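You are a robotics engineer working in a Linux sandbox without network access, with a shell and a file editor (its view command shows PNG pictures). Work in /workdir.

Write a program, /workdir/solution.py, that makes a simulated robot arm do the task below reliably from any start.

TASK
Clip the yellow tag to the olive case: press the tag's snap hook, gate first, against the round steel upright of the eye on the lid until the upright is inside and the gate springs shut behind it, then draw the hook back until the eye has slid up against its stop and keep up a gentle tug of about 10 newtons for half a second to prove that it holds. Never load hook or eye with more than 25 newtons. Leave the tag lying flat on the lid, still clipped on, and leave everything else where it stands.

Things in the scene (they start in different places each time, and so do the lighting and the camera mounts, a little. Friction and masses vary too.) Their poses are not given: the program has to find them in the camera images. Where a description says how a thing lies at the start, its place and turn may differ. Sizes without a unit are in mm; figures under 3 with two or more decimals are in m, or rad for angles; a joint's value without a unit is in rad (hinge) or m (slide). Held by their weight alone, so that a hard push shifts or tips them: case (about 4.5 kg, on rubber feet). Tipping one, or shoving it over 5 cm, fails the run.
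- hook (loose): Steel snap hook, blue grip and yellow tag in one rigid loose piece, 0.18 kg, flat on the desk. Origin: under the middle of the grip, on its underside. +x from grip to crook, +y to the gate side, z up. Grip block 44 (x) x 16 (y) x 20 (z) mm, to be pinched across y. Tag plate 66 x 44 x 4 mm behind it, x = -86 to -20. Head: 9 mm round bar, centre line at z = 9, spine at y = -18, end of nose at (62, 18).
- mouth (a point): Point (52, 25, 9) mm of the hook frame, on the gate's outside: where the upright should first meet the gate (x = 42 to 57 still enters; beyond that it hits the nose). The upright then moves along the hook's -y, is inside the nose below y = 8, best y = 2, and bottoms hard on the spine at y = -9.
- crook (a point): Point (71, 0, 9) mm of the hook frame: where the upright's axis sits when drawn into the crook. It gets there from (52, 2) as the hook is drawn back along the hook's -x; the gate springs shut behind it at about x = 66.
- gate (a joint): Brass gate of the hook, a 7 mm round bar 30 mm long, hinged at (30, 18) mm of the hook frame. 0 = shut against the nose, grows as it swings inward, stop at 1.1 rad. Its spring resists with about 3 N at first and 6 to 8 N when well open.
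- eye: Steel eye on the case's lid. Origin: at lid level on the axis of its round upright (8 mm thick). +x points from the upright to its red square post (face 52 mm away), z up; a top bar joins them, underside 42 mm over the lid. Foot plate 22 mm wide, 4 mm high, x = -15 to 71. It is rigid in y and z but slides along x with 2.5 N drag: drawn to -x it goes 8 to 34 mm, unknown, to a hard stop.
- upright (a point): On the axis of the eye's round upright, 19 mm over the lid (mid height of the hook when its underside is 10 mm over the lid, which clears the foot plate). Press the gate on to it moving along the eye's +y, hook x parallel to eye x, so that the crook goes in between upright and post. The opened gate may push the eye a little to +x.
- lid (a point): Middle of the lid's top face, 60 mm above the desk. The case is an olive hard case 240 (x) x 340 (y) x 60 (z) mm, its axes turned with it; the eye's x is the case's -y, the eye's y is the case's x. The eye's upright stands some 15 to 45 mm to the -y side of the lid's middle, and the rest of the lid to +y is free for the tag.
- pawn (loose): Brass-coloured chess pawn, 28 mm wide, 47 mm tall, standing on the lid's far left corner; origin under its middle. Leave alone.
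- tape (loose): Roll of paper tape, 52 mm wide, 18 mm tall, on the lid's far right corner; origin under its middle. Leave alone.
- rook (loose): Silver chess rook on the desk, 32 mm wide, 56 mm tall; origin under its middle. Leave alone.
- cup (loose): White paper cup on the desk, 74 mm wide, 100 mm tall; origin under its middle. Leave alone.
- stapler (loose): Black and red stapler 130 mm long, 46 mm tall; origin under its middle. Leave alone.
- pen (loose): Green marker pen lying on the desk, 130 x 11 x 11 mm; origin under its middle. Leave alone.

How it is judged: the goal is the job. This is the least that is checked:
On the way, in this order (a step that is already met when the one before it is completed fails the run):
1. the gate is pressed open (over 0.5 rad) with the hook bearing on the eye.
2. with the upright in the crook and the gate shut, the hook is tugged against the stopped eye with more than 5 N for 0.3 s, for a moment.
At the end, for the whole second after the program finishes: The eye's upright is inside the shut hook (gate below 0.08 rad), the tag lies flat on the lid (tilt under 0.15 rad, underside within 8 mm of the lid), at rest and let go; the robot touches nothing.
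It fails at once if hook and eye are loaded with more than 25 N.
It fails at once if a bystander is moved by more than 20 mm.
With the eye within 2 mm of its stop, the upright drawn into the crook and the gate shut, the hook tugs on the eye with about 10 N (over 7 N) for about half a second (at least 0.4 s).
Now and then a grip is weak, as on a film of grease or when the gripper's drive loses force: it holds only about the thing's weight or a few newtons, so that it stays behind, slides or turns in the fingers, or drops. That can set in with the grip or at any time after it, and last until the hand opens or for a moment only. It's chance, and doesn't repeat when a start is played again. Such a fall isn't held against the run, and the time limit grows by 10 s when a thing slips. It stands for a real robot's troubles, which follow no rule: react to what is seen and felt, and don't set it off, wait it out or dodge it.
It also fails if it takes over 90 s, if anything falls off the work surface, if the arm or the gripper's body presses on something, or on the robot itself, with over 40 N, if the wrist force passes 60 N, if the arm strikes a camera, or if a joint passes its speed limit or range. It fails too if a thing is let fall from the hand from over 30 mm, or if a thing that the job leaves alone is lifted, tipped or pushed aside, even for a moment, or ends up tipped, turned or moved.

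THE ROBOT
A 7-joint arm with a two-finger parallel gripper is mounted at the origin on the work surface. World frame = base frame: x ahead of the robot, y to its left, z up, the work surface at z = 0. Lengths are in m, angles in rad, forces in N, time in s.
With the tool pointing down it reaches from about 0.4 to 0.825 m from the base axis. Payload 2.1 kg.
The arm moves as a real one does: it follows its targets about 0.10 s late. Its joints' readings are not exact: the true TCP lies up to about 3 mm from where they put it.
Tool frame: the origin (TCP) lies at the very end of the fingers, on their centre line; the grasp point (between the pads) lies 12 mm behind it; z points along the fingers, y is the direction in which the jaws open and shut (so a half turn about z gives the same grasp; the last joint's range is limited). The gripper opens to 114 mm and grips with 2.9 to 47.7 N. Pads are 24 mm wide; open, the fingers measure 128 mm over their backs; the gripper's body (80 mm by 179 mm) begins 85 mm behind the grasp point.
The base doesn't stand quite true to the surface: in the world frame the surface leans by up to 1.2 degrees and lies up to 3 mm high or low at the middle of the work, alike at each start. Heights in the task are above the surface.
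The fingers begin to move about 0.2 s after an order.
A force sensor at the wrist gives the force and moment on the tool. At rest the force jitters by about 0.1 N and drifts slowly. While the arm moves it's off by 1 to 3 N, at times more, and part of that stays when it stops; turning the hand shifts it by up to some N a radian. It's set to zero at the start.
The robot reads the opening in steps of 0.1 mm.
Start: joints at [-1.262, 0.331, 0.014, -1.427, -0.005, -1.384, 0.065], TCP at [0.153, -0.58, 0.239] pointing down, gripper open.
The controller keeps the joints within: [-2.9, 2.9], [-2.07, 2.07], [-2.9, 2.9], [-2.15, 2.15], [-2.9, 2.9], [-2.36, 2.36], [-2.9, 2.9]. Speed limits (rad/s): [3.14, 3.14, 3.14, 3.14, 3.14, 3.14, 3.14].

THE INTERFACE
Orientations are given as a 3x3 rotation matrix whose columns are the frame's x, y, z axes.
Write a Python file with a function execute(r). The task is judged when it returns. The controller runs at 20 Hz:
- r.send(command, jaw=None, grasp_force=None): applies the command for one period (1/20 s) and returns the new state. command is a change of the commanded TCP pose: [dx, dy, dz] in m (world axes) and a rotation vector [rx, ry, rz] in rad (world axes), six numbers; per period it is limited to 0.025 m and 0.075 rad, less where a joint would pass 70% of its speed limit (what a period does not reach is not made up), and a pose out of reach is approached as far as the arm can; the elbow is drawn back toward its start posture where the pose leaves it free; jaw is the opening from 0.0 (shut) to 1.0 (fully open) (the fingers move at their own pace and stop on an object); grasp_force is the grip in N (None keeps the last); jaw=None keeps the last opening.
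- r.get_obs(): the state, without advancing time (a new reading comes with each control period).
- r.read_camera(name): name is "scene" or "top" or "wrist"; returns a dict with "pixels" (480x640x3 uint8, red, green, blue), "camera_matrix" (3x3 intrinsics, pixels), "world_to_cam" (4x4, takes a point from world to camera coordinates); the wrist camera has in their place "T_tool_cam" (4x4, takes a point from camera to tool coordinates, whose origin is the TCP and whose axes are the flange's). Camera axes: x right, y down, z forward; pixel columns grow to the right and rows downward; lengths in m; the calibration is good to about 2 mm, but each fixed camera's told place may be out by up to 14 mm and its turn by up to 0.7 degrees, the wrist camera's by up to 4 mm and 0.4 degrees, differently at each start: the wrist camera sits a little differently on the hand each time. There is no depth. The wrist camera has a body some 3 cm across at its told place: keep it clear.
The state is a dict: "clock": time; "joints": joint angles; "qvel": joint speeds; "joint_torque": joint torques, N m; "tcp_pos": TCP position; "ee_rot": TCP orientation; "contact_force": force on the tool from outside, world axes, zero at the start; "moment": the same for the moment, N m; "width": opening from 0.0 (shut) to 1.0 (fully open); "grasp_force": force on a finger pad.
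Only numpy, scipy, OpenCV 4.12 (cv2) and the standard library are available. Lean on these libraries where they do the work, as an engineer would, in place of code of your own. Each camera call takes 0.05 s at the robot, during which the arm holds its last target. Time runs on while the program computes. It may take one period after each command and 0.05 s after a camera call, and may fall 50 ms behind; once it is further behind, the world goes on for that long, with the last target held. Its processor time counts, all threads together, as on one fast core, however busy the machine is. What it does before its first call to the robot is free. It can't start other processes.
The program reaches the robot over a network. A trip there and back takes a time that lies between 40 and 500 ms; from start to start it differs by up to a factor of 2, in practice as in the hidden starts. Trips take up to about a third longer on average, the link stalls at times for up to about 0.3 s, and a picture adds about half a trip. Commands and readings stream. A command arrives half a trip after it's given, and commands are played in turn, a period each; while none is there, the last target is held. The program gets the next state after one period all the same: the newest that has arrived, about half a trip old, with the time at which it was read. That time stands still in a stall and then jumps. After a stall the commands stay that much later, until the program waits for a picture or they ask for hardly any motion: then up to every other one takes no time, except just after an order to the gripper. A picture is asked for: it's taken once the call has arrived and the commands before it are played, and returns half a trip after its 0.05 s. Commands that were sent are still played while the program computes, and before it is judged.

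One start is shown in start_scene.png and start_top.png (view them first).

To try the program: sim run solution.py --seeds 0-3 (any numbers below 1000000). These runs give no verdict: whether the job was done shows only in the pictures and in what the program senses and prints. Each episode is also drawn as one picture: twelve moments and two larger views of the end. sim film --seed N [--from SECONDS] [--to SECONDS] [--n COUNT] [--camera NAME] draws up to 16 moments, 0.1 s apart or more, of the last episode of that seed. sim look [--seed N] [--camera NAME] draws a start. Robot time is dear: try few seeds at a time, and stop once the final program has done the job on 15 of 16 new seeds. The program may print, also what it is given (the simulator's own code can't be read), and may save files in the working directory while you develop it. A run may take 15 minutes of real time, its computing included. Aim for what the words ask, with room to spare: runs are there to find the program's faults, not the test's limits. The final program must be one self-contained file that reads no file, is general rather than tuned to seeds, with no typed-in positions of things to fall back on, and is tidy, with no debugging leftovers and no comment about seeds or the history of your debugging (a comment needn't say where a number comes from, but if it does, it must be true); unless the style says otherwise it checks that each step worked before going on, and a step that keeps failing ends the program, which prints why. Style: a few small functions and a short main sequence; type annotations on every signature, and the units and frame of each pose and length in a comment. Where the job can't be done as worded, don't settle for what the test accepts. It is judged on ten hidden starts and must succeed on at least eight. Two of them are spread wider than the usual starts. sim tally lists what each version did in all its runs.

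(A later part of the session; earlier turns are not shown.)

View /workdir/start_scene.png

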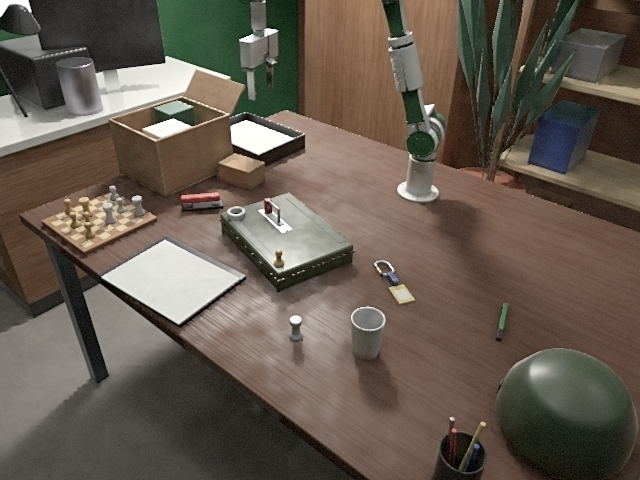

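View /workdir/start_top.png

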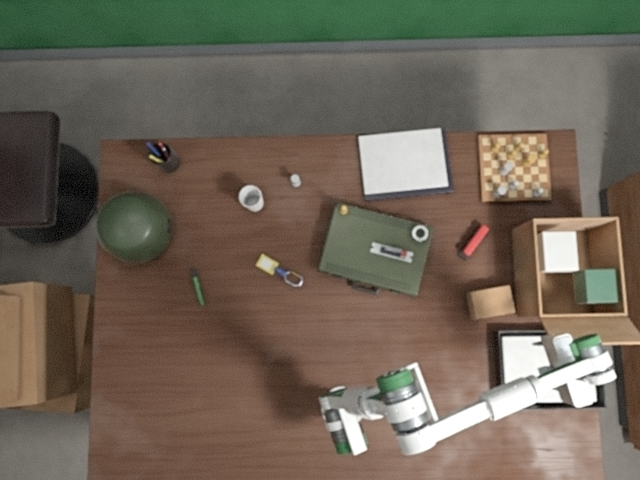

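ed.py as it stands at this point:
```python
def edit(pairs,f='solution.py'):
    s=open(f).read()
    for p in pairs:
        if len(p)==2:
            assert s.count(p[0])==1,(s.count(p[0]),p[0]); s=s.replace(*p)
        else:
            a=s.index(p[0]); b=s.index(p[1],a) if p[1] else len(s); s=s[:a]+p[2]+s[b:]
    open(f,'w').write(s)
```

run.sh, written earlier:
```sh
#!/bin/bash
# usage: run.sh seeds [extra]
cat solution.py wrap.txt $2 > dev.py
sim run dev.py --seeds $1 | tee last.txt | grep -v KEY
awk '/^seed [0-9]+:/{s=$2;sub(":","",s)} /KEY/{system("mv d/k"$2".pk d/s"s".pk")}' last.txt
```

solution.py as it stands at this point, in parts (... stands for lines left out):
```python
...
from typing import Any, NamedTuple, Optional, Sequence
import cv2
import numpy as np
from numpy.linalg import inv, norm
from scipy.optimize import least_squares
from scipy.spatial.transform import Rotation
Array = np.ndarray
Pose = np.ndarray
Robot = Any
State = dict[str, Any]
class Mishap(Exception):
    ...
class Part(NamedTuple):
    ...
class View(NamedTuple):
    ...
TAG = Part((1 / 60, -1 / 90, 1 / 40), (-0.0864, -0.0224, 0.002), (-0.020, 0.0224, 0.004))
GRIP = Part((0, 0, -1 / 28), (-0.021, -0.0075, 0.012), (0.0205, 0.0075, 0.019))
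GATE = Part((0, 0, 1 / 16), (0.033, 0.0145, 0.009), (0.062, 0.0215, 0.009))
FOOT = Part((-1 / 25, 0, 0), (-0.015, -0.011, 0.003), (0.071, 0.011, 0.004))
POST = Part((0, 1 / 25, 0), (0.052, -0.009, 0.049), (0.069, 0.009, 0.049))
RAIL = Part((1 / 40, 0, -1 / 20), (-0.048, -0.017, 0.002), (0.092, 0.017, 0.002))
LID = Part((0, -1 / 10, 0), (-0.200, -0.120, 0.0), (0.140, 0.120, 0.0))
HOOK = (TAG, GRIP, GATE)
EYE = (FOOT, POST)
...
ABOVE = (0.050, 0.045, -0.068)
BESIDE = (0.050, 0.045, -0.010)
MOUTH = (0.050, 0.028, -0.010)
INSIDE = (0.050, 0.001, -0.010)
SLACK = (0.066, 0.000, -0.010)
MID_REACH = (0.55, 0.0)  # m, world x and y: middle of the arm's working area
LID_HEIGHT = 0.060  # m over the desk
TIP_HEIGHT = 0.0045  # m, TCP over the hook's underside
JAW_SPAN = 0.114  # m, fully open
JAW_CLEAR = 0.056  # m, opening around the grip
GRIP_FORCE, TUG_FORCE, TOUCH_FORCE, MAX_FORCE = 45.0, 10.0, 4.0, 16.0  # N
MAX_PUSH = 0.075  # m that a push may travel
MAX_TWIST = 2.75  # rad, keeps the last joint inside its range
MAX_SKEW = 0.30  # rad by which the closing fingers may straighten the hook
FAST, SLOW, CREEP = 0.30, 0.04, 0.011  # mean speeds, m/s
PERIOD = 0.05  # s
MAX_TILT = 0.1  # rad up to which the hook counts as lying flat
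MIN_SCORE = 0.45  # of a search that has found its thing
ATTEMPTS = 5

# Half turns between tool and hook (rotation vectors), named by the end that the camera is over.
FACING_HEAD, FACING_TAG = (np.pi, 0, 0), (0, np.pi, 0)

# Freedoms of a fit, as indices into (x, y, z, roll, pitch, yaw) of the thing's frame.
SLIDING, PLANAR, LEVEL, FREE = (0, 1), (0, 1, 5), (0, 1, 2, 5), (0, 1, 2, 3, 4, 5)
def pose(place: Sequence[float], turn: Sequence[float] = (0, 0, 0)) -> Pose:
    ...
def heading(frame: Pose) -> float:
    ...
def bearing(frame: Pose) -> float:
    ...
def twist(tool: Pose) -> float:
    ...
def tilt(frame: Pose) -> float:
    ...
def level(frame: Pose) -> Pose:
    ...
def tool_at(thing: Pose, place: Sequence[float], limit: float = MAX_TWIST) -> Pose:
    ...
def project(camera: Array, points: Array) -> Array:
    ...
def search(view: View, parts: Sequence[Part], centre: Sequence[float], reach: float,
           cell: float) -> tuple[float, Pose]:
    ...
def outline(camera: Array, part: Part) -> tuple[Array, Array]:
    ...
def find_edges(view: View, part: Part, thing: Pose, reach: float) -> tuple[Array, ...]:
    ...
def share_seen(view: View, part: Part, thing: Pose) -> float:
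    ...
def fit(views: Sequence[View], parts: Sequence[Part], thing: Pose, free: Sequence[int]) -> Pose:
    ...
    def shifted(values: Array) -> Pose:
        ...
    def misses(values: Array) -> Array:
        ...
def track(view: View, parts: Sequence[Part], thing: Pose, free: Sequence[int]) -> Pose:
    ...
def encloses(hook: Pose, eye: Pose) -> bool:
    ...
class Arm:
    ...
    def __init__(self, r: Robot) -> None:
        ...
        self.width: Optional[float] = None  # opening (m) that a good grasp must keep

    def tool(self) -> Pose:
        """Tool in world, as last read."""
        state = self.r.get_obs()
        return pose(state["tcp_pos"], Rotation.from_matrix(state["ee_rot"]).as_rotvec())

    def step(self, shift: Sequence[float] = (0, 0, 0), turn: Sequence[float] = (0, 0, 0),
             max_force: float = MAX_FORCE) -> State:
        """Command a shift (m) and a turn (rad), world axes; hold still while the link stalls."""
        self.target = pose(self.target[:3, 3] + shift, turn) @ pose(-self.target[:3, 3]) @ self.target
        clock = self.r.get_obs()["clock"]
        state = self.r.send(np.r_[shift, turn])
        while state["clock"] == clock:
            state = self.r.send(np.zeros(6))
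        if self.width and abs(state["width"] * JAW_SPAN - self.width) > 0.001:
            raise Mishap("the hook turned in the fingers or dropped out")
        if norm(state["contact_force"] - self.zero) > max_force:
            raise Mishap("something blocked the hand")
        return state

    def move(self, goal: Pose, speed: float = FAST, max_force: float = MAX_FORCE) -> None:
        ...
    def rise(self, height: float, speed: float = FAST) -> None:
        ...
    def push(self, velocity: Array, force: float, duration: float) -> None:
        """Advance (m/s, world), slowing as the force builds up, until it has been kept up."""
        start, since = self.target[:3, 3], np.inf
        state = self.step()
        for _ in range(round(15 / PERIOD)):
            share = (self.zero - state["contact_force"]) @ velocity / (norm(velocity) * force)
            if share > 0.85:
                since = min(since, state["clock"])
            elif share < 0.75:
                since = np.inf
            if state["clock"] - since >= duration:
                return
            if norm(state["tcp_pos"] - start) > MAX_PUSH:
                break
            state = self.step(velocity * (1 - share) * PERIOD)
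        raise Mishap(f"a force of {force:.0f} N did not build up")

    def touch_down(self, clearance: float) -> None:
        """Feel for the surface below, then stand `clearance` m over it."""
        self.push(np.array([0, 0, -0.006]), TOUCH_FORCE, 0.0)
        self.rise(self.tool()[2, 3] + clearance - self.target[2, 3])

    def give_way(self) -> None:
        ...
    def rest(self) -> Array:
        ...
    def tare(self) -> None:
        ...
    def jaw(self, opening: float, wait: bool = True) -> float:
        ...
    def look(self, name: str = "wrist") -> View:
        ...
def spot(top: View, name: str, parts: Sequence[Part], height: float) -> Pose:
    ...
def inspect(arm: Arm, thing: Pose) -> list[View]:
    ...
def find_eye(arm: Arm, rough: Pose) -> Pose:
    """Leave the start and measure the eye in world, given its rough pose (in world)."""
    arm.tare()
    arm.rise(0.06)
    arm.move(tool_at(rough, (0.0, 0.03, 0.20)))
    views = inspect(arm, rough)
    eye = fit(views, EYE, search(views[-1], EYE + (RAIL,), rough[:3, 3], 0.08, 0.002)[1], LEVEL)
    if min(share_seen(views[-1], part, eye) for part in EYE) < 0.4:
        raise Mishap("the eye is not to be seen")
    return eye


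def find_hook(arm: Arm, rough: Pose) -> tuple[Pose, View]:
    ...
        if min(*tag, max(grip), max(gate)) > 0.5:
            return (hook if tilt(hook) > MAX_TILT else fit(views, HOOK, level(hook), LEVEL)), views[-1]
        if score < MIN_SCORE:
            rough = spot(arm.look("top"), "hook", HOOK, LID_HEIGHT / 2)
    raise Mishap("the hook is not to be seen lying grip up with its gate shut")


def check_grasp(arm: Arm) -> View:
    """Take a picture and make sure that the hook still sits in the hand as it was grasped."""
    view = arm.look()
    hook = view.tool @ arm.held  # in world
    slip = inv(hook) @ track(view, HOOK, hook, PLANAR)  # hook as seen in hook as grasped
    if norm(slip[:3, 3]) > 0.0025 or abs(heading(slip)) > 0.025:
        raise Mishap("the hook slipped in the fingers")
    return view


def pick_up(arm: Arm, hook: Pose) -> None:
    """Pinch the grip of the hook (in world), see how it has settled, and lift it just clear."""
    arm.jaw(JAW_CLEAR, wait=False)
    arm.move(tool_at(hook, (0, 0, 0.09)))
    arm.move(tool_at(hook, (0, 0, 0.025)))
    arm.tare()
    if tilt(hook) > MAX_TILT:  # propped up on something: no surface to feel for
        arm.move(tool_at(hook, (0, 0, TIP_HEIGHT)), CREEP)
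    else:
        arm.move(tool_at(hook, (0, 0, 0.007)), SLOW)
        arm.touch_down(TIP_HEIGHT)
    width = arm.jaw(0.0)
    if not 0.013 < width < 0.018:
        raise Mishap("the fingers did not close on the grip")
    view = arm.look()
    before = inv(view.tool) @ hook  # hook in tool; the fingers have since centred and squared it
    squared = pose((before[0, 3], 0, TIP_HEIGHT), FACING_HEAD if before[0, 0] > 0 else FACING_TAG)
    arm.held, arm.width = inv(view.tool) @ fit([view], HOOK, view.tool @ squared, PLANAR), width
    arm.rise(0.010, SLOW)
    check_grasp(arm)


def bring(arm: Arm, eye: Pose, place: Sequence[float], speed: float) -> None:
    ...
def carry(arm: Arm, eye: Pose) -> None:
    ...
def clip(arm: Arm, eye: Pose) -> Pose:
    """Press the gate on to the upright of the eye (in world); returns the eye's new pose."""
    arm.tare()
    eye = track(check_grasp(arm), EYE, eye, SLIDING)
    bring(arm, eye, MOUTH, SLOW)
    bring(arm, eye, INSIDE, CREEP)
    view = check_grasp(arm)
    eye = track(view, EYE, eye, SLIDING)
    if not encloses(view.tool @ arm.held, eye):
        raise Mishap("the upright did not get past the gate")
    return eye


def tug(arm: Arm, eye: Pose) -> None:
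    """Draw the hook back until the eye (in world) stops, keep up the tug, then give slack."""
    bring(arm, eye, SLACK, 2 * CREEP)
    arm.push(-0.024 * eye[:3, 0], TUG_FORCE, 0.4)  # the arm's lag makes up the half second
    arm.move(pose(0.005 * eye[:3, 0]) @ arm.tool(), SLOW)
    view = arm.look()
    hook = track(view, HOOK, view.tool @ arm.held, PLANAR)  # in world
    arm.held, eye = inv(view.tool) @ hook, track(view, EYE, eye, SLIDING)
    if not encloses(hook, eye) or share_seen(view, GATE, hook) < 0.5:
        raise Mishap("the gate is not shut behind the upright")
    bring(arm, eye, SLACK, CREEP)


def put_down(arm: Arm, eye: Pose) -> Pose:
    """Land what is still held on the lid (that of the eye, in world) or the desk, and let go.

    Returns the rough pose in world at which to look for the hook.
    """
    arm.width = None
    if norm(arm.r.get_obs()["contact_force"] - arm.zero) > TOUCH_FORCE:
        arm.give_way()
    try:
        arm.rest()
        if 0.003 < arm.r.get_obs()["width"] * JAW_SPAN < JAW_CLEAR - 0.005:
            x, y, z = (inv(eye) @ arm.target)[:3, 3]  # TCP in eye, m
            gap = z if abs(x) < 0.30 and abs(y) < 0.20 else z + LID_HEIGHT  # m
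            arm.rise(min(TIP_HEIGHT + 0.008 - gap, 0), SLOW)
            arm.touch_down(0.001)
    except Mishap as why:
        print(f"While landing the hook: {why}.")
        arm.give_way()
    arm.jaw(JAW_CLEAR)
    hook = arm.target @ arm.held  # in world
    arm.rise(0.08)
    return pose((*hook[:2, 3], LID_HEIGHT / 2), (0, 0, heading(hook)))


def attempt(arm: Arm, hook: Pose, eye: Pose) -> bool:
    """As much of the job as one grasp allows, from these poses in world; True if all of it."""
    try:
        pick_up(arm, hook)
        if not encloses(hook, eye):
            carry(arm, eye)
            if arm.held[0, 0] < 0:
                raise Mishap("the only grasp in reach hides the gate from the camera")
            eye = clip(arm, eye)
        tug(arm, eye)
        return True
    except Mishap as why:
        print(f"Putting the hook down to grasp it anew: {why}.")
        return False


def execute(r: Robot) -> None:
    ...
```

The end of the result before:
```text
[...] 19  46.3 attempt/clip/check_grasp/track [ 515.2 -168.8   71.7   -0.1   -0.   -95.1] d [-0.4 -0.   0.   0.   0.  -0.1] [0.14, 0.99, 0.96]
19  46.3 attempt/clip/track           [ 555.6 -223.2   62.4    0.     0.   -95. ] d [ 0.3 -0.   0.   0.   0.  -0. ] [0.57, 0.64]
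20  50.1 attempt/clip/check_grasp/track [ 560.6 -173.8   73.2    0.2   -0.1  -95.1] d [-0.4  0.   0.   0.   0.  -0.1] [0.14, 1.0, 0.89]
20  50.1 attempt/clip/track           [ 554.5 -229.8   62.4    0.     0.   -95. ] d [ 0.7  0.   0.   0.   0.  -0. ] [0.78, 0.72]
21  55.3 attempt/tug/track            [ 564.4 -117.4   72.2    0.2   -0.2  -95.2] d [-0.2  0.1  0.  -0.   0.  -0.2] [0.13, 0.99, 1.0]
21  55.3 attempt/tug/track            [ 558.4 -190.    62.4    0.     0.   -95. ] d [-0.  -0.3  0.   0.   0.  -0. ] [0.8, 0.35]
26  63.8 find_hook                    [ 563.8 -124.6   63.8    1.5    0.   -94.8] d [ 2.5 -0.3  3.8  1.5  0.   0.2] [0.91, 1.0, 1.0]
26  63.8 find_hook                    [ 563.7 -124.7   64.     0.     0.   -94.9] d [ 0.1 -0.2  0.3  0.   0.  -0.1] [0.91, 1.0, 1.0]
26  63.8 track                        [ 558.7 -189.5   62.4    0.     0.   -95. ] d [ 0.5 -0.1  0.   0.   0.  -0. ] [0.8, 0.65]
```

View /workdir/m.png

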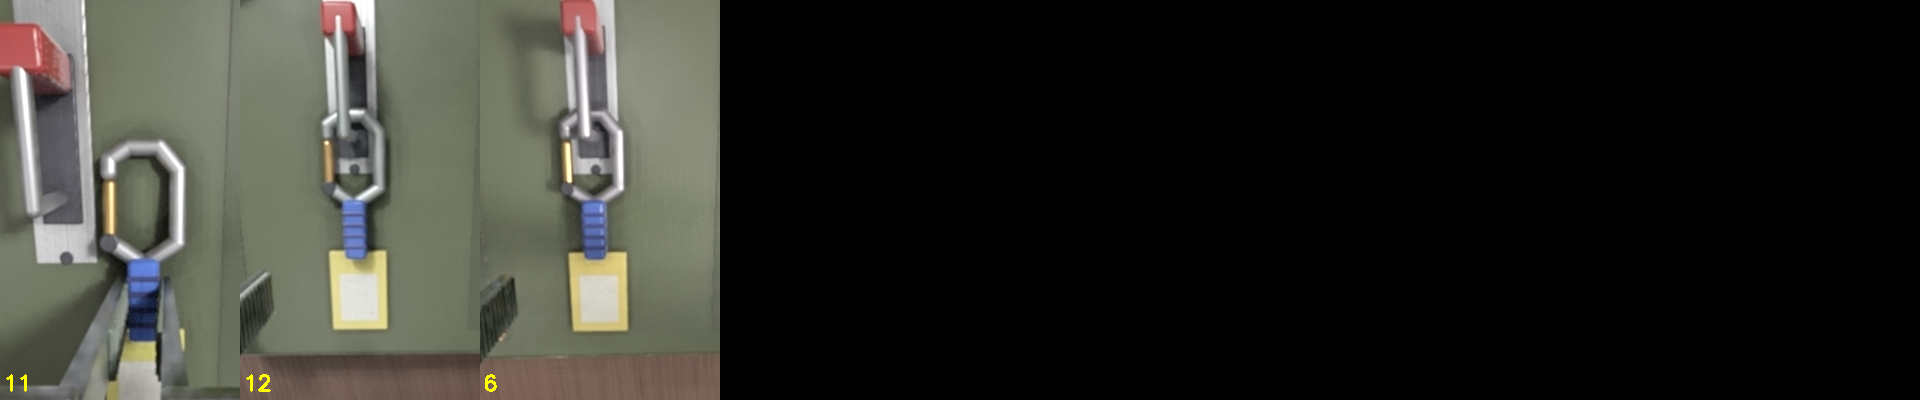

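```bash
cd /workdir; python3 an.py "fits(11);trace(11,['clip/bring','put_down'],2);trace(12,['tug','put_down'],4)" | sed 's/c \[[^]]*\]//' | head -100; sim film --seed 11 --from 30.5 --to 35 --n 8 --camera wrist
```

```text
 5   7.8 find_eye                     [ 503.1 -229.2   59.2    0.     0.  -106.5] d [-0.5  2.  -0.8  0.   0.  -1.5] [0.89, 0.82]
 8  13.9 find_hook                    [538.2 378.1  -2.5   0.8  -0.3 -65.3] d [ 0.3  1.1 -2.5  0.8 -0.3 -0.3] [0.91, 1.0, 1.0]
 8  13.9 find_hook                    [538.2 378.1  -2.7   0.    0.  -65.3] d [-0.  -0.  -0.3  0.   0.  -0. ] [0.91, 1.0, 1.0]
 9  19.3 attempt/pick_up              [537.3 376.9  -0.4  -0.   -0.  -65.5] d [ 0.7 -1.1  0.   0.   0.  -0.1] [0.17, 0.95, 1.0]
10  20.2 attempt/pick_up/check_grasp/track [537.2 376.7   9.8   0.    0.  -66.5] d [ 0.3 -0.4 -0.   0.   0.  -1.3] [0.16, 0.98, 0.91]
11  25.8 attempt/carry/check_grasp/track [ 473.9 -168.7  127.2   -0.     0.  -107.7] d [ 0.3 -0.   0.   0.   0.  -1.1] [0.15, 0.93, 0.86]
13  28.6 attempt/clip/check_grasp/track [ 474.  -168.3   69.5   -0.2   -0.1 -107.5] d [ 0.4 -0.   0.   0.   0.  -1. ] [0.15, 0.94, 0.89]
13  28.6 attempt/clip/track           [ 503.2 -229.2   59.2    0.     0.  -106.5] d [ 0. -0.  0.  0.  0.  0.] [0.52, 0.67]
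28.78  p [-51.1 -43.9  14.8] F [-1.4 -1.   7.3] w 15.8 g 45 attempt/clip/bring/move/step
28.88  p [-51.2 -43.8  14.7] F [ 1.  -0.3  2.4] w 16.1 g 3 attempt/clip/bring/move/step
28.98  p [-51.9 -43.5  13.3] F [-0.9 -0.1 -1. ] w 16.1 g 3 attempt/clip/bring/move/step
29.08  p [-51.4 -43.5  12.4] F [-0.2 -0.5 -0.8] w 16.1 g 3 attempt/clip/bring/move/step
29.18  p [-51.4 -42.   12.5] F [-0.1 -0.9 -1.7] w 16.1 g 3 attempt/clip/bring/move/step
29.28  p [-50.8 -32.7  13.1] F [-0.5  0.1 -1.6] w 16.1 g 3 attempt/clip/bring/move/step
29.38  p [-50.5 -31.1  13.7] F [ 0.1 -2.  -1.2] w 16.1 g 3 attempt/clip/bring/move/step
29.48  p [-50.  -29.5  13.5] F [-0.2 -1.1 -0.9] w 16.2 g 3 attempt/clip/bring/move/step
29.58  p [-49.5 -27.4  14.1] F [-0.1 -0.1 -1. ] w 16.1 g 3 attempt/clip/bring/move/step
29.68  p [-49.4 -24.4  14.5] F [ 0.2 -0.1 -1.7] w 16.1 g 3 attempt/clip/bring/move/step
29.78  p [-49.9 -24.4  14.5] F [-0.3  0.  -1.5] w 16.1 g 3 attempt/clip/bring/move/step
29.88  p [-50.2 -24.2  14.5] F [-0.  -0.  -1.3] w 16.1 g 3 attempt/clip/bring/move/step
29.98  p [-50.3 -24.3  14.5] F [ 0.  -0.2 -1. ] w 16.1 g 3 attempt/clip/bring/move/step
30.07  p [-50.4 -24.3  14.5] F [-0.  -0.4 -1.2] w 16.1 g 3 attempt/clip/bring/move/step
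30.18  p [-50.6 -23.8  14.3] F [-0.1 -1.5 -0.8] w 16.1 g 3 attempt/clip/bring/move/step
30.27  p [-50.9 -22.8  14. ] F [-0.4 -2.3 -1. ] w 16.4 g 3 attempt/clip/bring/move/step
30.38  p [-51.4 -20.9  13.9] F [-0.3 -2.3 -1. ] w 17.1 g 3 attempt/clip/bring/move/step
30.48  p [-52.2 -18.8  14. ] F [-0.7 -2.4 -1.3] w 18.0 g 3 put_down/give_way/move/step
30.58  p [-52.3 -16.8  14. ] F [-1.1 -2.2 -1.1] w 18.9 g 3 put_down/give_way/move/step
30.68  p [-51.8 -16.5  14. ] F [-0.8 -2.4 -0.9] w 19.0 g 3 put_down/rest/step
30.77  p [-51.7 -16.9  13.8] F [-0.4 -1.9 -1.3] w 18.9 g 3 put_down/rest/step
30.88  p [-51.1 -18.2  13.7] F [-0.2 -0.5 -1.2] w 18.4 g 3 put_down/rest/step
30.98  p [-50.8 -19.   13.8] F [ 0.3 -0.2 -1.6] w 18.0 g 3 put_down/rest/step
31.07  p [-50.7 -19.6  13.8] F [-0.1 -0.3 -1.4] w 17.7 g 3 put_down/rest/step
31.18  p [-50.5 -20.1  13.8] F [-0.1 -0.4 -1.3] w 17.6 g 3 put_down/rest/step
31.27  p [-50.4 -20.4  13.9] F [-0.4 -0.4 -1.3] w 17.5 g 3 put_down/rest/step
31.38  p [-50.3 -20.6  13.9] F [ 0.3 -0.6 -1.6] w 17.4 g 3 put_down/rise/move/step
31.48  p [-50.3 -20.8  13.9] F [ 0.2 -0.2 -1.5] w 17.2 g 3 put_down/touch_down/push/step
31.58  p [-50.8 -21.1  13.5] F [ 0.2 -0.7 -1.1] w 17.1 g 3 put_down/touch_down/push/step
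31.68  p [-51.  -21.1  13.1] F [-0.1 -0.3 -1.4] w 17.1 g 3 put_down/touch_down/push/step
31.77  p [-51.2 -21.   12.6] F [ 0.2 -0.6 -1.2] w 17.2 g 3 put_down/touch_down/push/step
31.88  p [-51.4 -20.9  11.6] F [ 0.1 -1.  -0.9] w 17.2 g 3 put_down/touch_down/push/step
31.98  p [-51.5 -21.3   9.7] F [-0.3 -1.2 -0.4] w 17.2 g 3 put_down/touch_down/push/step
32.08  p [-51.5 -21.    8.2] F [-0.7 -1.9  2. ] w 17.2 g 3 put_down/touch_down/push/step
32.18  p [-51.6 -20.7   7.2] F [ 0.1 -3.1  6.1] w 17.4 g 3 put_down/touch_down/push/step
32.27  p [-51.7 -20.7   5.8] F [-0.3 -2.8  5.6] w 17.4 g 3 put_down/touch_down/push/step
32.38  p [-51.6 -20.7   4.6] F [-0.4 -2.7  5.5] w 17.4 g 3 put_down/touch_down/push/step
32.48  p [-51.7 -20.7   3.9] F [ 0.  -3.   5.9] w 17.4 g 3 put_down/touch_down/push/step
32.58  p [-51.6 -20.7   3.5] F [-0.6 -3.1  5.7] w 17.4 g 3 put_down/touch_down/push/step
32.68  p [-51.7 -20.7   3. ] F [-0.1 -3.1  5.6] w 17.5 g 3 put_down/touch_down/push/step
32.77  p [-51.7 -20.7   2.5] F [-0.3 -2.9  5.7] w 17.5 g 3 put_down/touch_down/push/step
32.88  p [-51.7 -20.7   2. ] F [-0.4 -3.   5.8] w 17.5 g 3 put_down/touch_down/push/step
32.98  p [-51.7 -20.7   1.5] F [-0.4 -3.1  6.4] w 17.5 g 3 put_down/touch_down/push/step
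33.08  p [-51.7 -20.7   1.5] F [-0.3 -4.   8.2] w 17.5 g 4 put_down/touch_down/push/step
33.17  p [-51.7 -20.6   1.4] F [-0.5 -4.4 10.1] w 17.5 g 5 put_down/touch_down/rise/move/step
33.27  p [-51.7 -20.6   1.4] F [-0.6 -4.6 11.2] w 17.5 g 5 put_down/touch_down/rise/move/step
33.38  p [-51.7 -20.6   1.4] F [-0.4 -5.  11.5] w 17.5 g 6 put_down/jaw
33.48  p [-51.6 -20.6   1.4] F [-0.4 -3.2  9.6] w 17.5 g 5 put_down/jaw/step
33.58  p [-51.5 -20.9   1.5] F [-0.4 -2.1  7.9] w 16.1 g 44 put_down/jaw/step
33.67  p [-51.5 -20.9   1.5] F [-0.4 -1.8  7.9] w 16.1 g 44 put_down/jaw/step
33.78  p [-51.4 -24.5   1.5] F [-0.1 -9.2 12.6] w 24.4 g 6 put_down/jaw/step
33.88  p [-51.3 -29.8   1.8] F [ -1.5 -17.1  19.2] w 36.0 g 10 put_down/jaw/step
33.98  p [-51.2 -36.3   2.3] F [ -4.3 -27.4  29.5] w 49.3 g 15 put_down/jaw/step
34.08  p [-51.2 -39.    2.5] F [ -4.1 -29.5  30.9] w 55.0 g 16 put_down/jaw/step
34.18  p [-51.2 -39.3   2.5] F [ -4.5 -29.3  31. ] w 55.6 g 16 put_down/jaw/step
34.28  p [-51.2 -39.3   2.5] F [ -4.5 -29.3  30.6] w 55.7 g 16 put_down/jaw/step
34.38  p [-51.2 -39.3   2.5] F [ -4.5 -29.1  30.8] w 55.7 g 16 put_down/rise/move/step
33.26  p [-49.4  -3.   14.5] F [ 0.  -0.  -1.2] w 16.1 g 3 attempt/tug/bring/move/step
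33.46  p [-50.6  -3.2  14.4] F [-0.  -0.2 -1.6] w 16.1 g 3 attempt/tug/bring/move/step
33.66  p [-54.4  -3.8  14.2] F [-0.4 -0.5 -1.6] w 16.1 g 3 attempt/tug/push/step
33.86  p [-57.4  -2.3  14.9] F [ 0.3  0.4 -1.5] w 16.1 g 3 attempt/tug/push/step
34.06  p [-62.7  -1.9  14.6] F [-0.  -0.1 -1.8] w 16.1 g 3 attempt/tug/push/step
34.26  p [-63.5  -3.4  14.6] F [ 2.8 -0.3 -1.5] w 16.1 g 3 attempt/tug/push/step
34.46  p [-66.7  -2.2  14.8] F [ 3.4 -0.5 -1.3] w 16.1 g 3 attempt/tug/push/step
34.66  p [-73.8  -2.1  14.6] F [ 2.8 -0.8 -1.1] w 16.1 g 3 attempt/tug/push/step
34.86  p [-78.7  -2.   14.5] F [ 2.9 -0.7 -1.4] w 16.1 g 3 attempt/tug/push/step
35.06  p [-82.3  -1.9  14.5] F [ 2.5 -0.9 -1.2] w 16.1 g 3 attempt/tug/push/step
35.26  p [-85.7  -1.8  14.5] F [ 3.3 -0.1 -1.6] w 16.1 g 3 attempt/tug/push/step
35.46  p [-88.5  -1.7  14.4] F [ 3.6 -0.7 -1.7] w 16.1 g 3 attempt/tug/push/step
35.66  p [-89.4  -1.6  14.4] F [ 5.9 -0.7 -1.7] w 16.1 g 3 attempt/tug/push/step
35.86  p [-91.9  -1.6  14.4] F [ 5.7 -0.1 -1.6] w 16.1 g 3 attempt/tug/push/step
36.06  p [-94.1  -1.6  14.4] F [ 5.7 -0.6 -1.6] w 16.1 g 3 attempt/tug/push/step
36.26  p [-96.3  -1.6  14.4] F [ 5.4 -0.5 -1.2] w 16.1 g 3 attempt/tug/push/step
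36.46  p [-98.5  -1.6  14.4] F [ 5.8 -0.6 -1.4] w 16.1 g 3 attempt/tug/push/step
36.66  p [-100.7   -1.7   14.4] F [ 6.  -0.3 -1.3] w 16.1 g 3 attempt/tug/push/step
36.86  p [-102.8   -1.7   14.5] F [ 5.9 -0.5 -1.4] w 16.1 g 3 attempt/tug/push/step
37.06  p [-104.9   -1.7   14.5] F [ 5.7 -0.2 -1.2] w 16.1 g 3 attempt/tug/push/step
37.26  p [-107.    -1.7   14.5] F [ 6.  -0.3 -1.3] w 16.1 g 3 attempt/tug/push/step
37.46  p [-109.    -1.7   14.5] F [ 6.  -0.1 -1.1] w 16.1 g 3 attempt/tug/push/step
37.66  p [-111.    -1.7   14.5] F [ 6.   0.  -1.3] w 16.1 g 3 attempt/tug/push/step
37.86  p [-113.    -1.7   14.5] F [ 6.1 -0.4 -1.1] w 16.1 g 3 attempt/tug/push/step
38.06  p [-115.    -1.7   14.5] F [ 5.9 -0.7 -1.4] w 16.1 g 3 attempt/tug/push/step
38.26  p [-116.9   -1.7   14.6] F [ 6.1 -0.2 -1.1] w 16.1 g 3 attempt/tug/push/step
38.46  p [-118.9   -1.7   14.6] F [ 5.8 -0.4 -1. ] w 16.1 g 3 attempt/tug/push/step
38.66  p [-120.8   -1.7   14.6] F [ 5.8 -0.  -1.2] w 15.9 g 3 attempt/tug/push/step
38.86  p [-122.7   -1.7   14.6] F [ 6.2 -0.3 -1.2] w 15.9 g 3 attempt/tug/push/step
39.06  p [-124.1   -1.7   14.5] F [ 6.6 -0.1 -1.3] w 15.5 g 3 attempt/tug/push/step
39.26  p [-139.9   -1.2   14.9] F [-3.3  0.1  0.1] w 1.0 g 0 put_down/rest/step
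39.46  p [-134.3   -2.4   15.1] F [-0.3 -0.1  0.3] w 0.5 g 0 put_down/rest/step
39.66  p [-131.8   -0.    15.2] F [ 0.1 -0.2  0. ] w 0.5 g 0 put_down/rest/step
39.86  p [-130.     0.    14.9] F [-0.5 -0.  -0.2] w 0.5 g 0 put_down/rest/step
40.06  p [-128.5   -0.9   14.3] F [-0.1 -0.1 -0.1] w 0.5 g 0 put_down/rest/step
picture: /workdir/pics/part_0_11.png
```

```bash
cd /workdir; python3 - <<'E'
from ed import edit
edit([
("MIN_SCORE = 0.45","MIN_SCORE = 0.5"),
("def check_grasp(","def pick_up(",'''def check_grasp(arm: Arm, max_slide: float = 0.0025) -> tuple[Pose, View]:
    """Held hook in world and a view of it; it must hang free, unturned and slid at most so many m."""
    view = arm.look()
    hook = track(view, HOOK, view.tool @ arm.held, PLANAR)
    slip = inv(view.tool @ arm.held) @ hook  # hook in hook as grasped; pitching shows as yaw
    if norm(slip[:3, 3]) > max_slide or abs(heading(slip)) > 0.013 or arm.force()[2] > TOUCH_FORCE:
        raise Mishap("the hook slipped in the fingers")
    return hook, view


'''),
("    arm.tare()\n    eye = track(check_grasp(arm), EYE, eye, SLIDING)\n","    eye = track(check_grasp(arm)[1], EYE, eye, SLIDING)\n    arm.tare()\n"),
("    view = check_grasp(arm)\n    eye =","    hook, view = check_grasp(arm, 0.007)  # in world\n    eye ="),
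("encloses(view.tool @ arm.held, eye)","encloses(hook, eye)"),
("    view = arm.look()\n    hook = track(view, HOOK, view.tool @ arm.held, PLANAR)  # in world\n    arm.held, eye = inv(view.tool) @ hook, track(view, EYE, eye, SLIDING)\n",
 "    hook, view = check_grasp(arm, 0.007)  # in world\n    eye = track(view, EYE, eye, SLIDING)\n"),
("    def step(self",'''    def force(self) -> Array:
        """Force on the tool, world axes, as last read."""
        return self.r.get_obs()["contact_force"] - self.zero

    def opening(self) -> float:
        """Gap between the fingers, m, as last read."""
        return self.r.get_obs()["width"] * JAW_SPAN

    def step(self'''),
('abs(state["width"] * JAW_SPAN - self.width)','abs(self.opening() - self.width)'),
('norm(state["contact_force"] - self.zero)','norm(self.force())'),
('(self.zero - state["contact_force"]) @','-self.force() @'),
('norm(arm.r.get_obs()["contact_force"] - arm.zero)','norm(arm.force())'),
('arm.r.get_obs()["width"] * JAW_SPAN <','arm.opening() <'),
("clearance - self.target[2, 3])\n","clearance - self.target[2, 3])\n        self.rest()\n"),
('''    arm.jaw(JAW_CLEAR)
    hook = arm.target @ arm.held  # in world
    arm.rise(0.08)
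''','''    hook = arm.target @ arm.held  # in world
    arm.jaw(arm.opening() + 0.006)  # only a little at first: fingertips jam if dragged on a surface
    arm.rise(0.010, SLOW)
    arm.jaw(JAW_CLEAR, wait=False)
    arm.rise(0.07)
'''),
])
E
sed -i 's/x>-0.39/x>-0.315/' i5.txt
./run.sh 11 i3.txt; ./run.sh 6 i5.txt;  ./run.sh 101; python3 an.py "[summ(s) for s in (11,6,101)];fits(11);fits(6)
I=[]
for s in (11,6,101):
  L,D,F=load(s);ids=sorted({f[0] for f in F if f[6]=='find_hook'});I.append(np.vstack([D[ids[min(1,len(ids)-1)]]['pixels'],D[-1]['pixels']]))
cv2.imwrite('m.png',np.hstack(I)[...,::-1])"
```

View /workdir/m.png

```text
seed 11: ran (67.52 s, 2.81 s of it while the program computed)
  peaks (forces smoothed over 0.04 s; joint_speed as a share of its limit): {'wrist_N': 10.58, 'joint_speed': 0.44}
  printed:
    Putting the hook down to grasp it anew: the hook turned in the fingers or dropped out.
    Done: the tag is clipped on, tested and lying flat on the lid.
seed 11 drawn, picture: /workdir/pics/film_19_11.png
1 run
seed 6: ran (65.91 s, 2.53 s of it while the program computed)
  peaks (forces smoothed over 0.04 s; joint_speed as a share of its limit): {'wrist_N': 10.61, 'joint_speed': 0.38}
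  printed:
    Putting the hook down to grasp it anew: the hook turned in the fingers or dropped out.
    Done: the tag is clipped on, tested and lying flat on the lid.
seed 6 drawn, picture: /workdir/pics/film_20_6.png
1 run
seed 101: ran (71.08 s, 2.53 s of it while the program computed)
  peaks (forces smoothed over 0.04 s; joint_speed as a share of its limit): {'wrist_N': 10.89, 'joint_speed': 0.44}
  printed:
    Putting the hook down to grasp it anew: the only grasp in reach hides the gate from the camera.
    Done: the tag is clipped on, tested and lying flat on the lid.
seed 101 drawn, picture: /workdir/pics/film_21_101.png
1 run
s11 T65 eye [ 503. -229.   59. -107.] hook [538. 378.  -3. -65.] q7 1.97 q4 -1.89 press 6.2 tug 10.0 >7 0.94 >9 0.66 land 10.4 pick 7.2 zres -0.3 slip 0.1/0.004 end [67.   0.3 -0.2  0.1] slid -12
s6 T63 eye [ 556. -223.   62.  -95.] hook [524. 423.   2. -85.] q7 2.33 q4 -1.81 press 8.2 tug 9.9 >7 1.00 >9 0.56 land 8.3 pick 7.8 zres -0.2 slip 0.3/0.004 end [64.9  1.2 -2.2  0.2] slid -34
s101 T69 eye [ 478. -108.   62.  -91.] hook [ 344.  400.   -1. -132.] q7 1.68 q4 -2.05 press 6.7 tug 10.6 >7 1.00 >9 0.66 land 9.6 pick 8.1 zres 0.1 slip 0.3/0.004 end [64.8  0.7  1.5 -0.1] slid -29
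 5   7.7 find_eye                     [ 503.1 -229.1   59.3    0.     0.  -106.5] d [-0.5  2.  -0.7  0.   0.  -1.5] [0.9, 0.82]
 8  13.8 find_hook                    [538.2 378.1  -2.6   0.9  -0.2 -65.2] d [ 0.3  1.1 -2.6  0.9 -0.2 -0.2] [0.91, 1.0, 1.0]
 8  13.8 find_hook                    [538.2 378.1  -2.7   0.    0.  -65.3] d [ 0.  -0.1 -0.1  0.   0.  -0. ] [0.91, 1.0, 1.0]
 9  20.2 attempt/pick_up              [537.4 376.5  -0.1   0.    0.  -64.8] d [ 1.1 -1.2  0.   0.   0.   0.5] [0.19, 0.94, 1.0]
10  21.1 attempt/pick_up/check_grasp/track [537.5 376.6   9.4  -0.   -0.  -64.8] d [-0.  0.  0. -0.  0. -0.] [0.19, 0.93, 1.0]
11  26.7 attempt/carry/check_grasp/track [ 474.1 -168.6  127.2   -0.     0.  -106.3] d [ 0.1 -0.   0.   0.   0.   0.2] [0.16, 0.85, 0.98]
13  29.1 attempt/clip/check_grasp/track [ 474.  -168.6   68.5   -0.1   -0.  -106.3] d [0.1 0.  0.  0.  0.  0.2] [0.18, 0.92, 1.0]
13  29.1 attempt/clip/track           [ 503.1 -229.2   59.3    0.     0.  -106.5] d [ 0. -0.  0.  0.  0. -0.] [0.59, 0.67]
16  39.3 find_hook                    [ 501.2 -176.7   58.8    1.4    0.2 -117.2] d [ 0.4  1.  -1.2  1.4  0.2 -2.2] [0.92, 1.0, 1.0]
16  39.3 find_hook                    [ 501.  -176.7   59.3    0.     0.  -117.3] d [ 0.1 -0.2  0.4  0.   0.  -0.1] [0.91, 1.0, 1.0]
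16  39.3 track                        [ 503.2 -228.8   59.3    0.     0.  -106.5] d [-0.3  0.   0.   0.   0.  -0. ] [0.44, 0.68]
17  45.5 attempt/pick_up              [ 499.6 -177.2   61.    -0.     0.  -116.8] d [ 1.1 -1.   0.   0.   0.   0.5] [0.17, 0.93, 1.0]
18  46.5 attempt/pick_up/check_grasp/track [ 499.6 -177.1   70.9    0.     0.  -116.8] d [0. 0. 0. 0. 0. 0.] [0.17, 0.94, 1.0]
19  48.1 attempt/clip/check_grasp/track [ 474.6 -168.4   69.5    0.1   -0.  -106.5] d [-0.1  0.   0.   0.   0.  -0. ] [0.17, 0.88, 1.0]
19  48.1 attempt/clip/track           [ 502.9 -229.2   59.3    0.     0.  -106.5] d [ 0.4 -0.   0.   0.   0.  -0. ] [0.57, 0.67]
23  53.0 attempt/clip/check_grasp/track [ 516.2 -180.9   69.2   -0.     0.  -106.5] d [-0.1 -0.   0.   0.   0.  -0. ] [0.17, 0.93, 0.98]
23  53.0 attempt/clip/track           [ 502.1 -235.4   59.3    0.     0.  -106.5] d [ 0.1  0.   0.   0.   0.  -0. ] [0.81, 0.69]
24  56.9 attempt/tug/check_grasp/track [ 526.6 -150.5   69.1   -0.1   -0.1 -106.6] d [-0.  0. -0. -0.  0. -0.] [0.17, 0.89, 1.0]
24  56.9 attempt/tug/track            [ 507.2 -218.    59.3    0.     0.  -106.5] d [-0.1 -0.   0.   0.   0.  -0. ] [0.83, 0.4]
29  65.8 find_hook                    [ 526.1 -153.3   59.1    1.2    0.2 -106.5] d [ 0.5 -0.2 -0.9  1.2  0.2 -1.5] [0.9, 1.0, 1.0]
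29  65.8 find_hook                    [ 525.9 -153.3   59.5    0.     0.  -106.6] d [ 0.1 -0.1  0.4  0.   0.  -0.1] [0.9, 1.0, 1.0]
29  65.8 track                        [ 507.  -217.6   59.3    0.     0.  -106.5] d [-0.2 -0.   0.   0.   0.  -0. ] [0.79, 0.75]
 5   7.9 find_eye                     [ 556.  -222.9   62.1    0.     0.   -95.1] d [ 1.6  1.4  2.1  0.   0.  -0.1] [0.93, 0.95]
 8  14.3 find_hook                    [523.9 423.4   1.9   1.2  -0.3 -85.2] d [-0.1 -1.1  1.9  1.2 -0.3 -0.2] [0.91, 1.0, 1.0]
 8  14.3 find_hook                    [523.8 423.4   1.7   0.    0.  -85.2] d [ 0.  -0.1 -0.1  0.   0.  -0. ] [0.91, 1.0, 1.0]
 9  21.7 attempt/pick_up              [523.4 423.9  -0.6  -0.    0.  -84.9] d [-0.6 -0.3  0.   0.   0.   0.3] [0.14, 1.0, 1.0]
10  22.7 attempt/pick_up/check_grasp/track [523.3 423.9   9.1  -0.   -0.  -84.9] d [ 0.  0.  0.  0.  0. -0.] [0.14, 1.0, 1.0]
14  32.5 find_hook                    [ 537.6  -33.4   62.6    1.     0.3 -103.9] d [ 1.4 -0.5  2.6  1.   0.3  1.1] [0.91, 1.0, 1.0]
14  32.5 find_hook                    [ 537.4  -33.5   63.1    0.     0.  -104. ] d [ 0.2 -0.1  0.5  0.   0.  -0.1] [0.91, 1.0, 1.0]
15  39.4 attempt/pick_up              [ 537.3  -33.4   61.1   -0.    -0.  -103.6] d [-0.1 -0.2  0.   0.   0.   0.3] [0.14, 1.0, 0.98]
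16  40.4 attempt/pick_up/check_grasp/track [ 537.   -33.6   71.    -0.    -0.  -103.6] d [0. 0. 0. 0. 0. 0.] [0.14, 1.0, 0.96]
17  43.4 attempt/carry/check_grasp/track [ 516.3 -169.2  130.1    0.    -0.   -95.1] d [-0.2 -0.   0.   0.   0.   0. ] [0.13, 1.0, 0.98]
18  45.9 attempt/clip/check_grasp/track [ 515.6 -168.9   71.9   -0.     0.   -95.1] d [-0.2  0.   0.  -0.   0.  -0. ] [0.14, 1.0, 0.98]
18  45.9 attempt/clip/track           [ 555.8 -223.4   62.1    0.     0.   -95.1] d [ 0.5  0.   0.   0.   0.  -0. ] [0.65, 0.64]
19  50.1 attempt/clip/check_grasp/track [ 560.5 -173.9   72.8    0.2   -0.1  -95.2] d [-0.3  0.   0.   0.   0.  -0.1] [0.14, 0.96, 0.93]
19  50.1 attempt/clip/track           [ 554.9 -229.9   62.1    0.     0.   -95.1] d [ 0.5  0.1  0.   0.   0.  -0. ] [0.78, 0.73]
20  55.3 attempt/tug/check_grasp/track [ 565.  -117.6   71.9    0.2   -0.2  -95.3] d [-0.1  0.1  0.   0.   0.  -0.2] [0.13, 1.0, 1.0]
20  55.3 attempt/tug/track            [ 558.4 -190.    62.1    0.     0.   -95.1] d [-0.  -0.4  0.   0.   0.  -0. ] [0.85, 0.41]
25  64.1 find_hook                    [ 563.9 -124.7   64.     1.7   -0.   -95.2] d [ 2.4 -0.3  4.   1.7 -0.  -0.2] [0.91, 1.0, 1.0]
25  64.1 find_hook                    [ 563.7 -124.7   64.3    0.     0.   -95.3] d [ 0.1 -0.2  0.3  0.   0.  -0.1] [0.91, 1.0, 1.0]
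25  64.1 track                        [ 558.8 -189.5   62.1    0.     0.   -95.1] d [ 0.5 -0.1  0.   0.   0.  -0. ] [0.8, 0.63]
```

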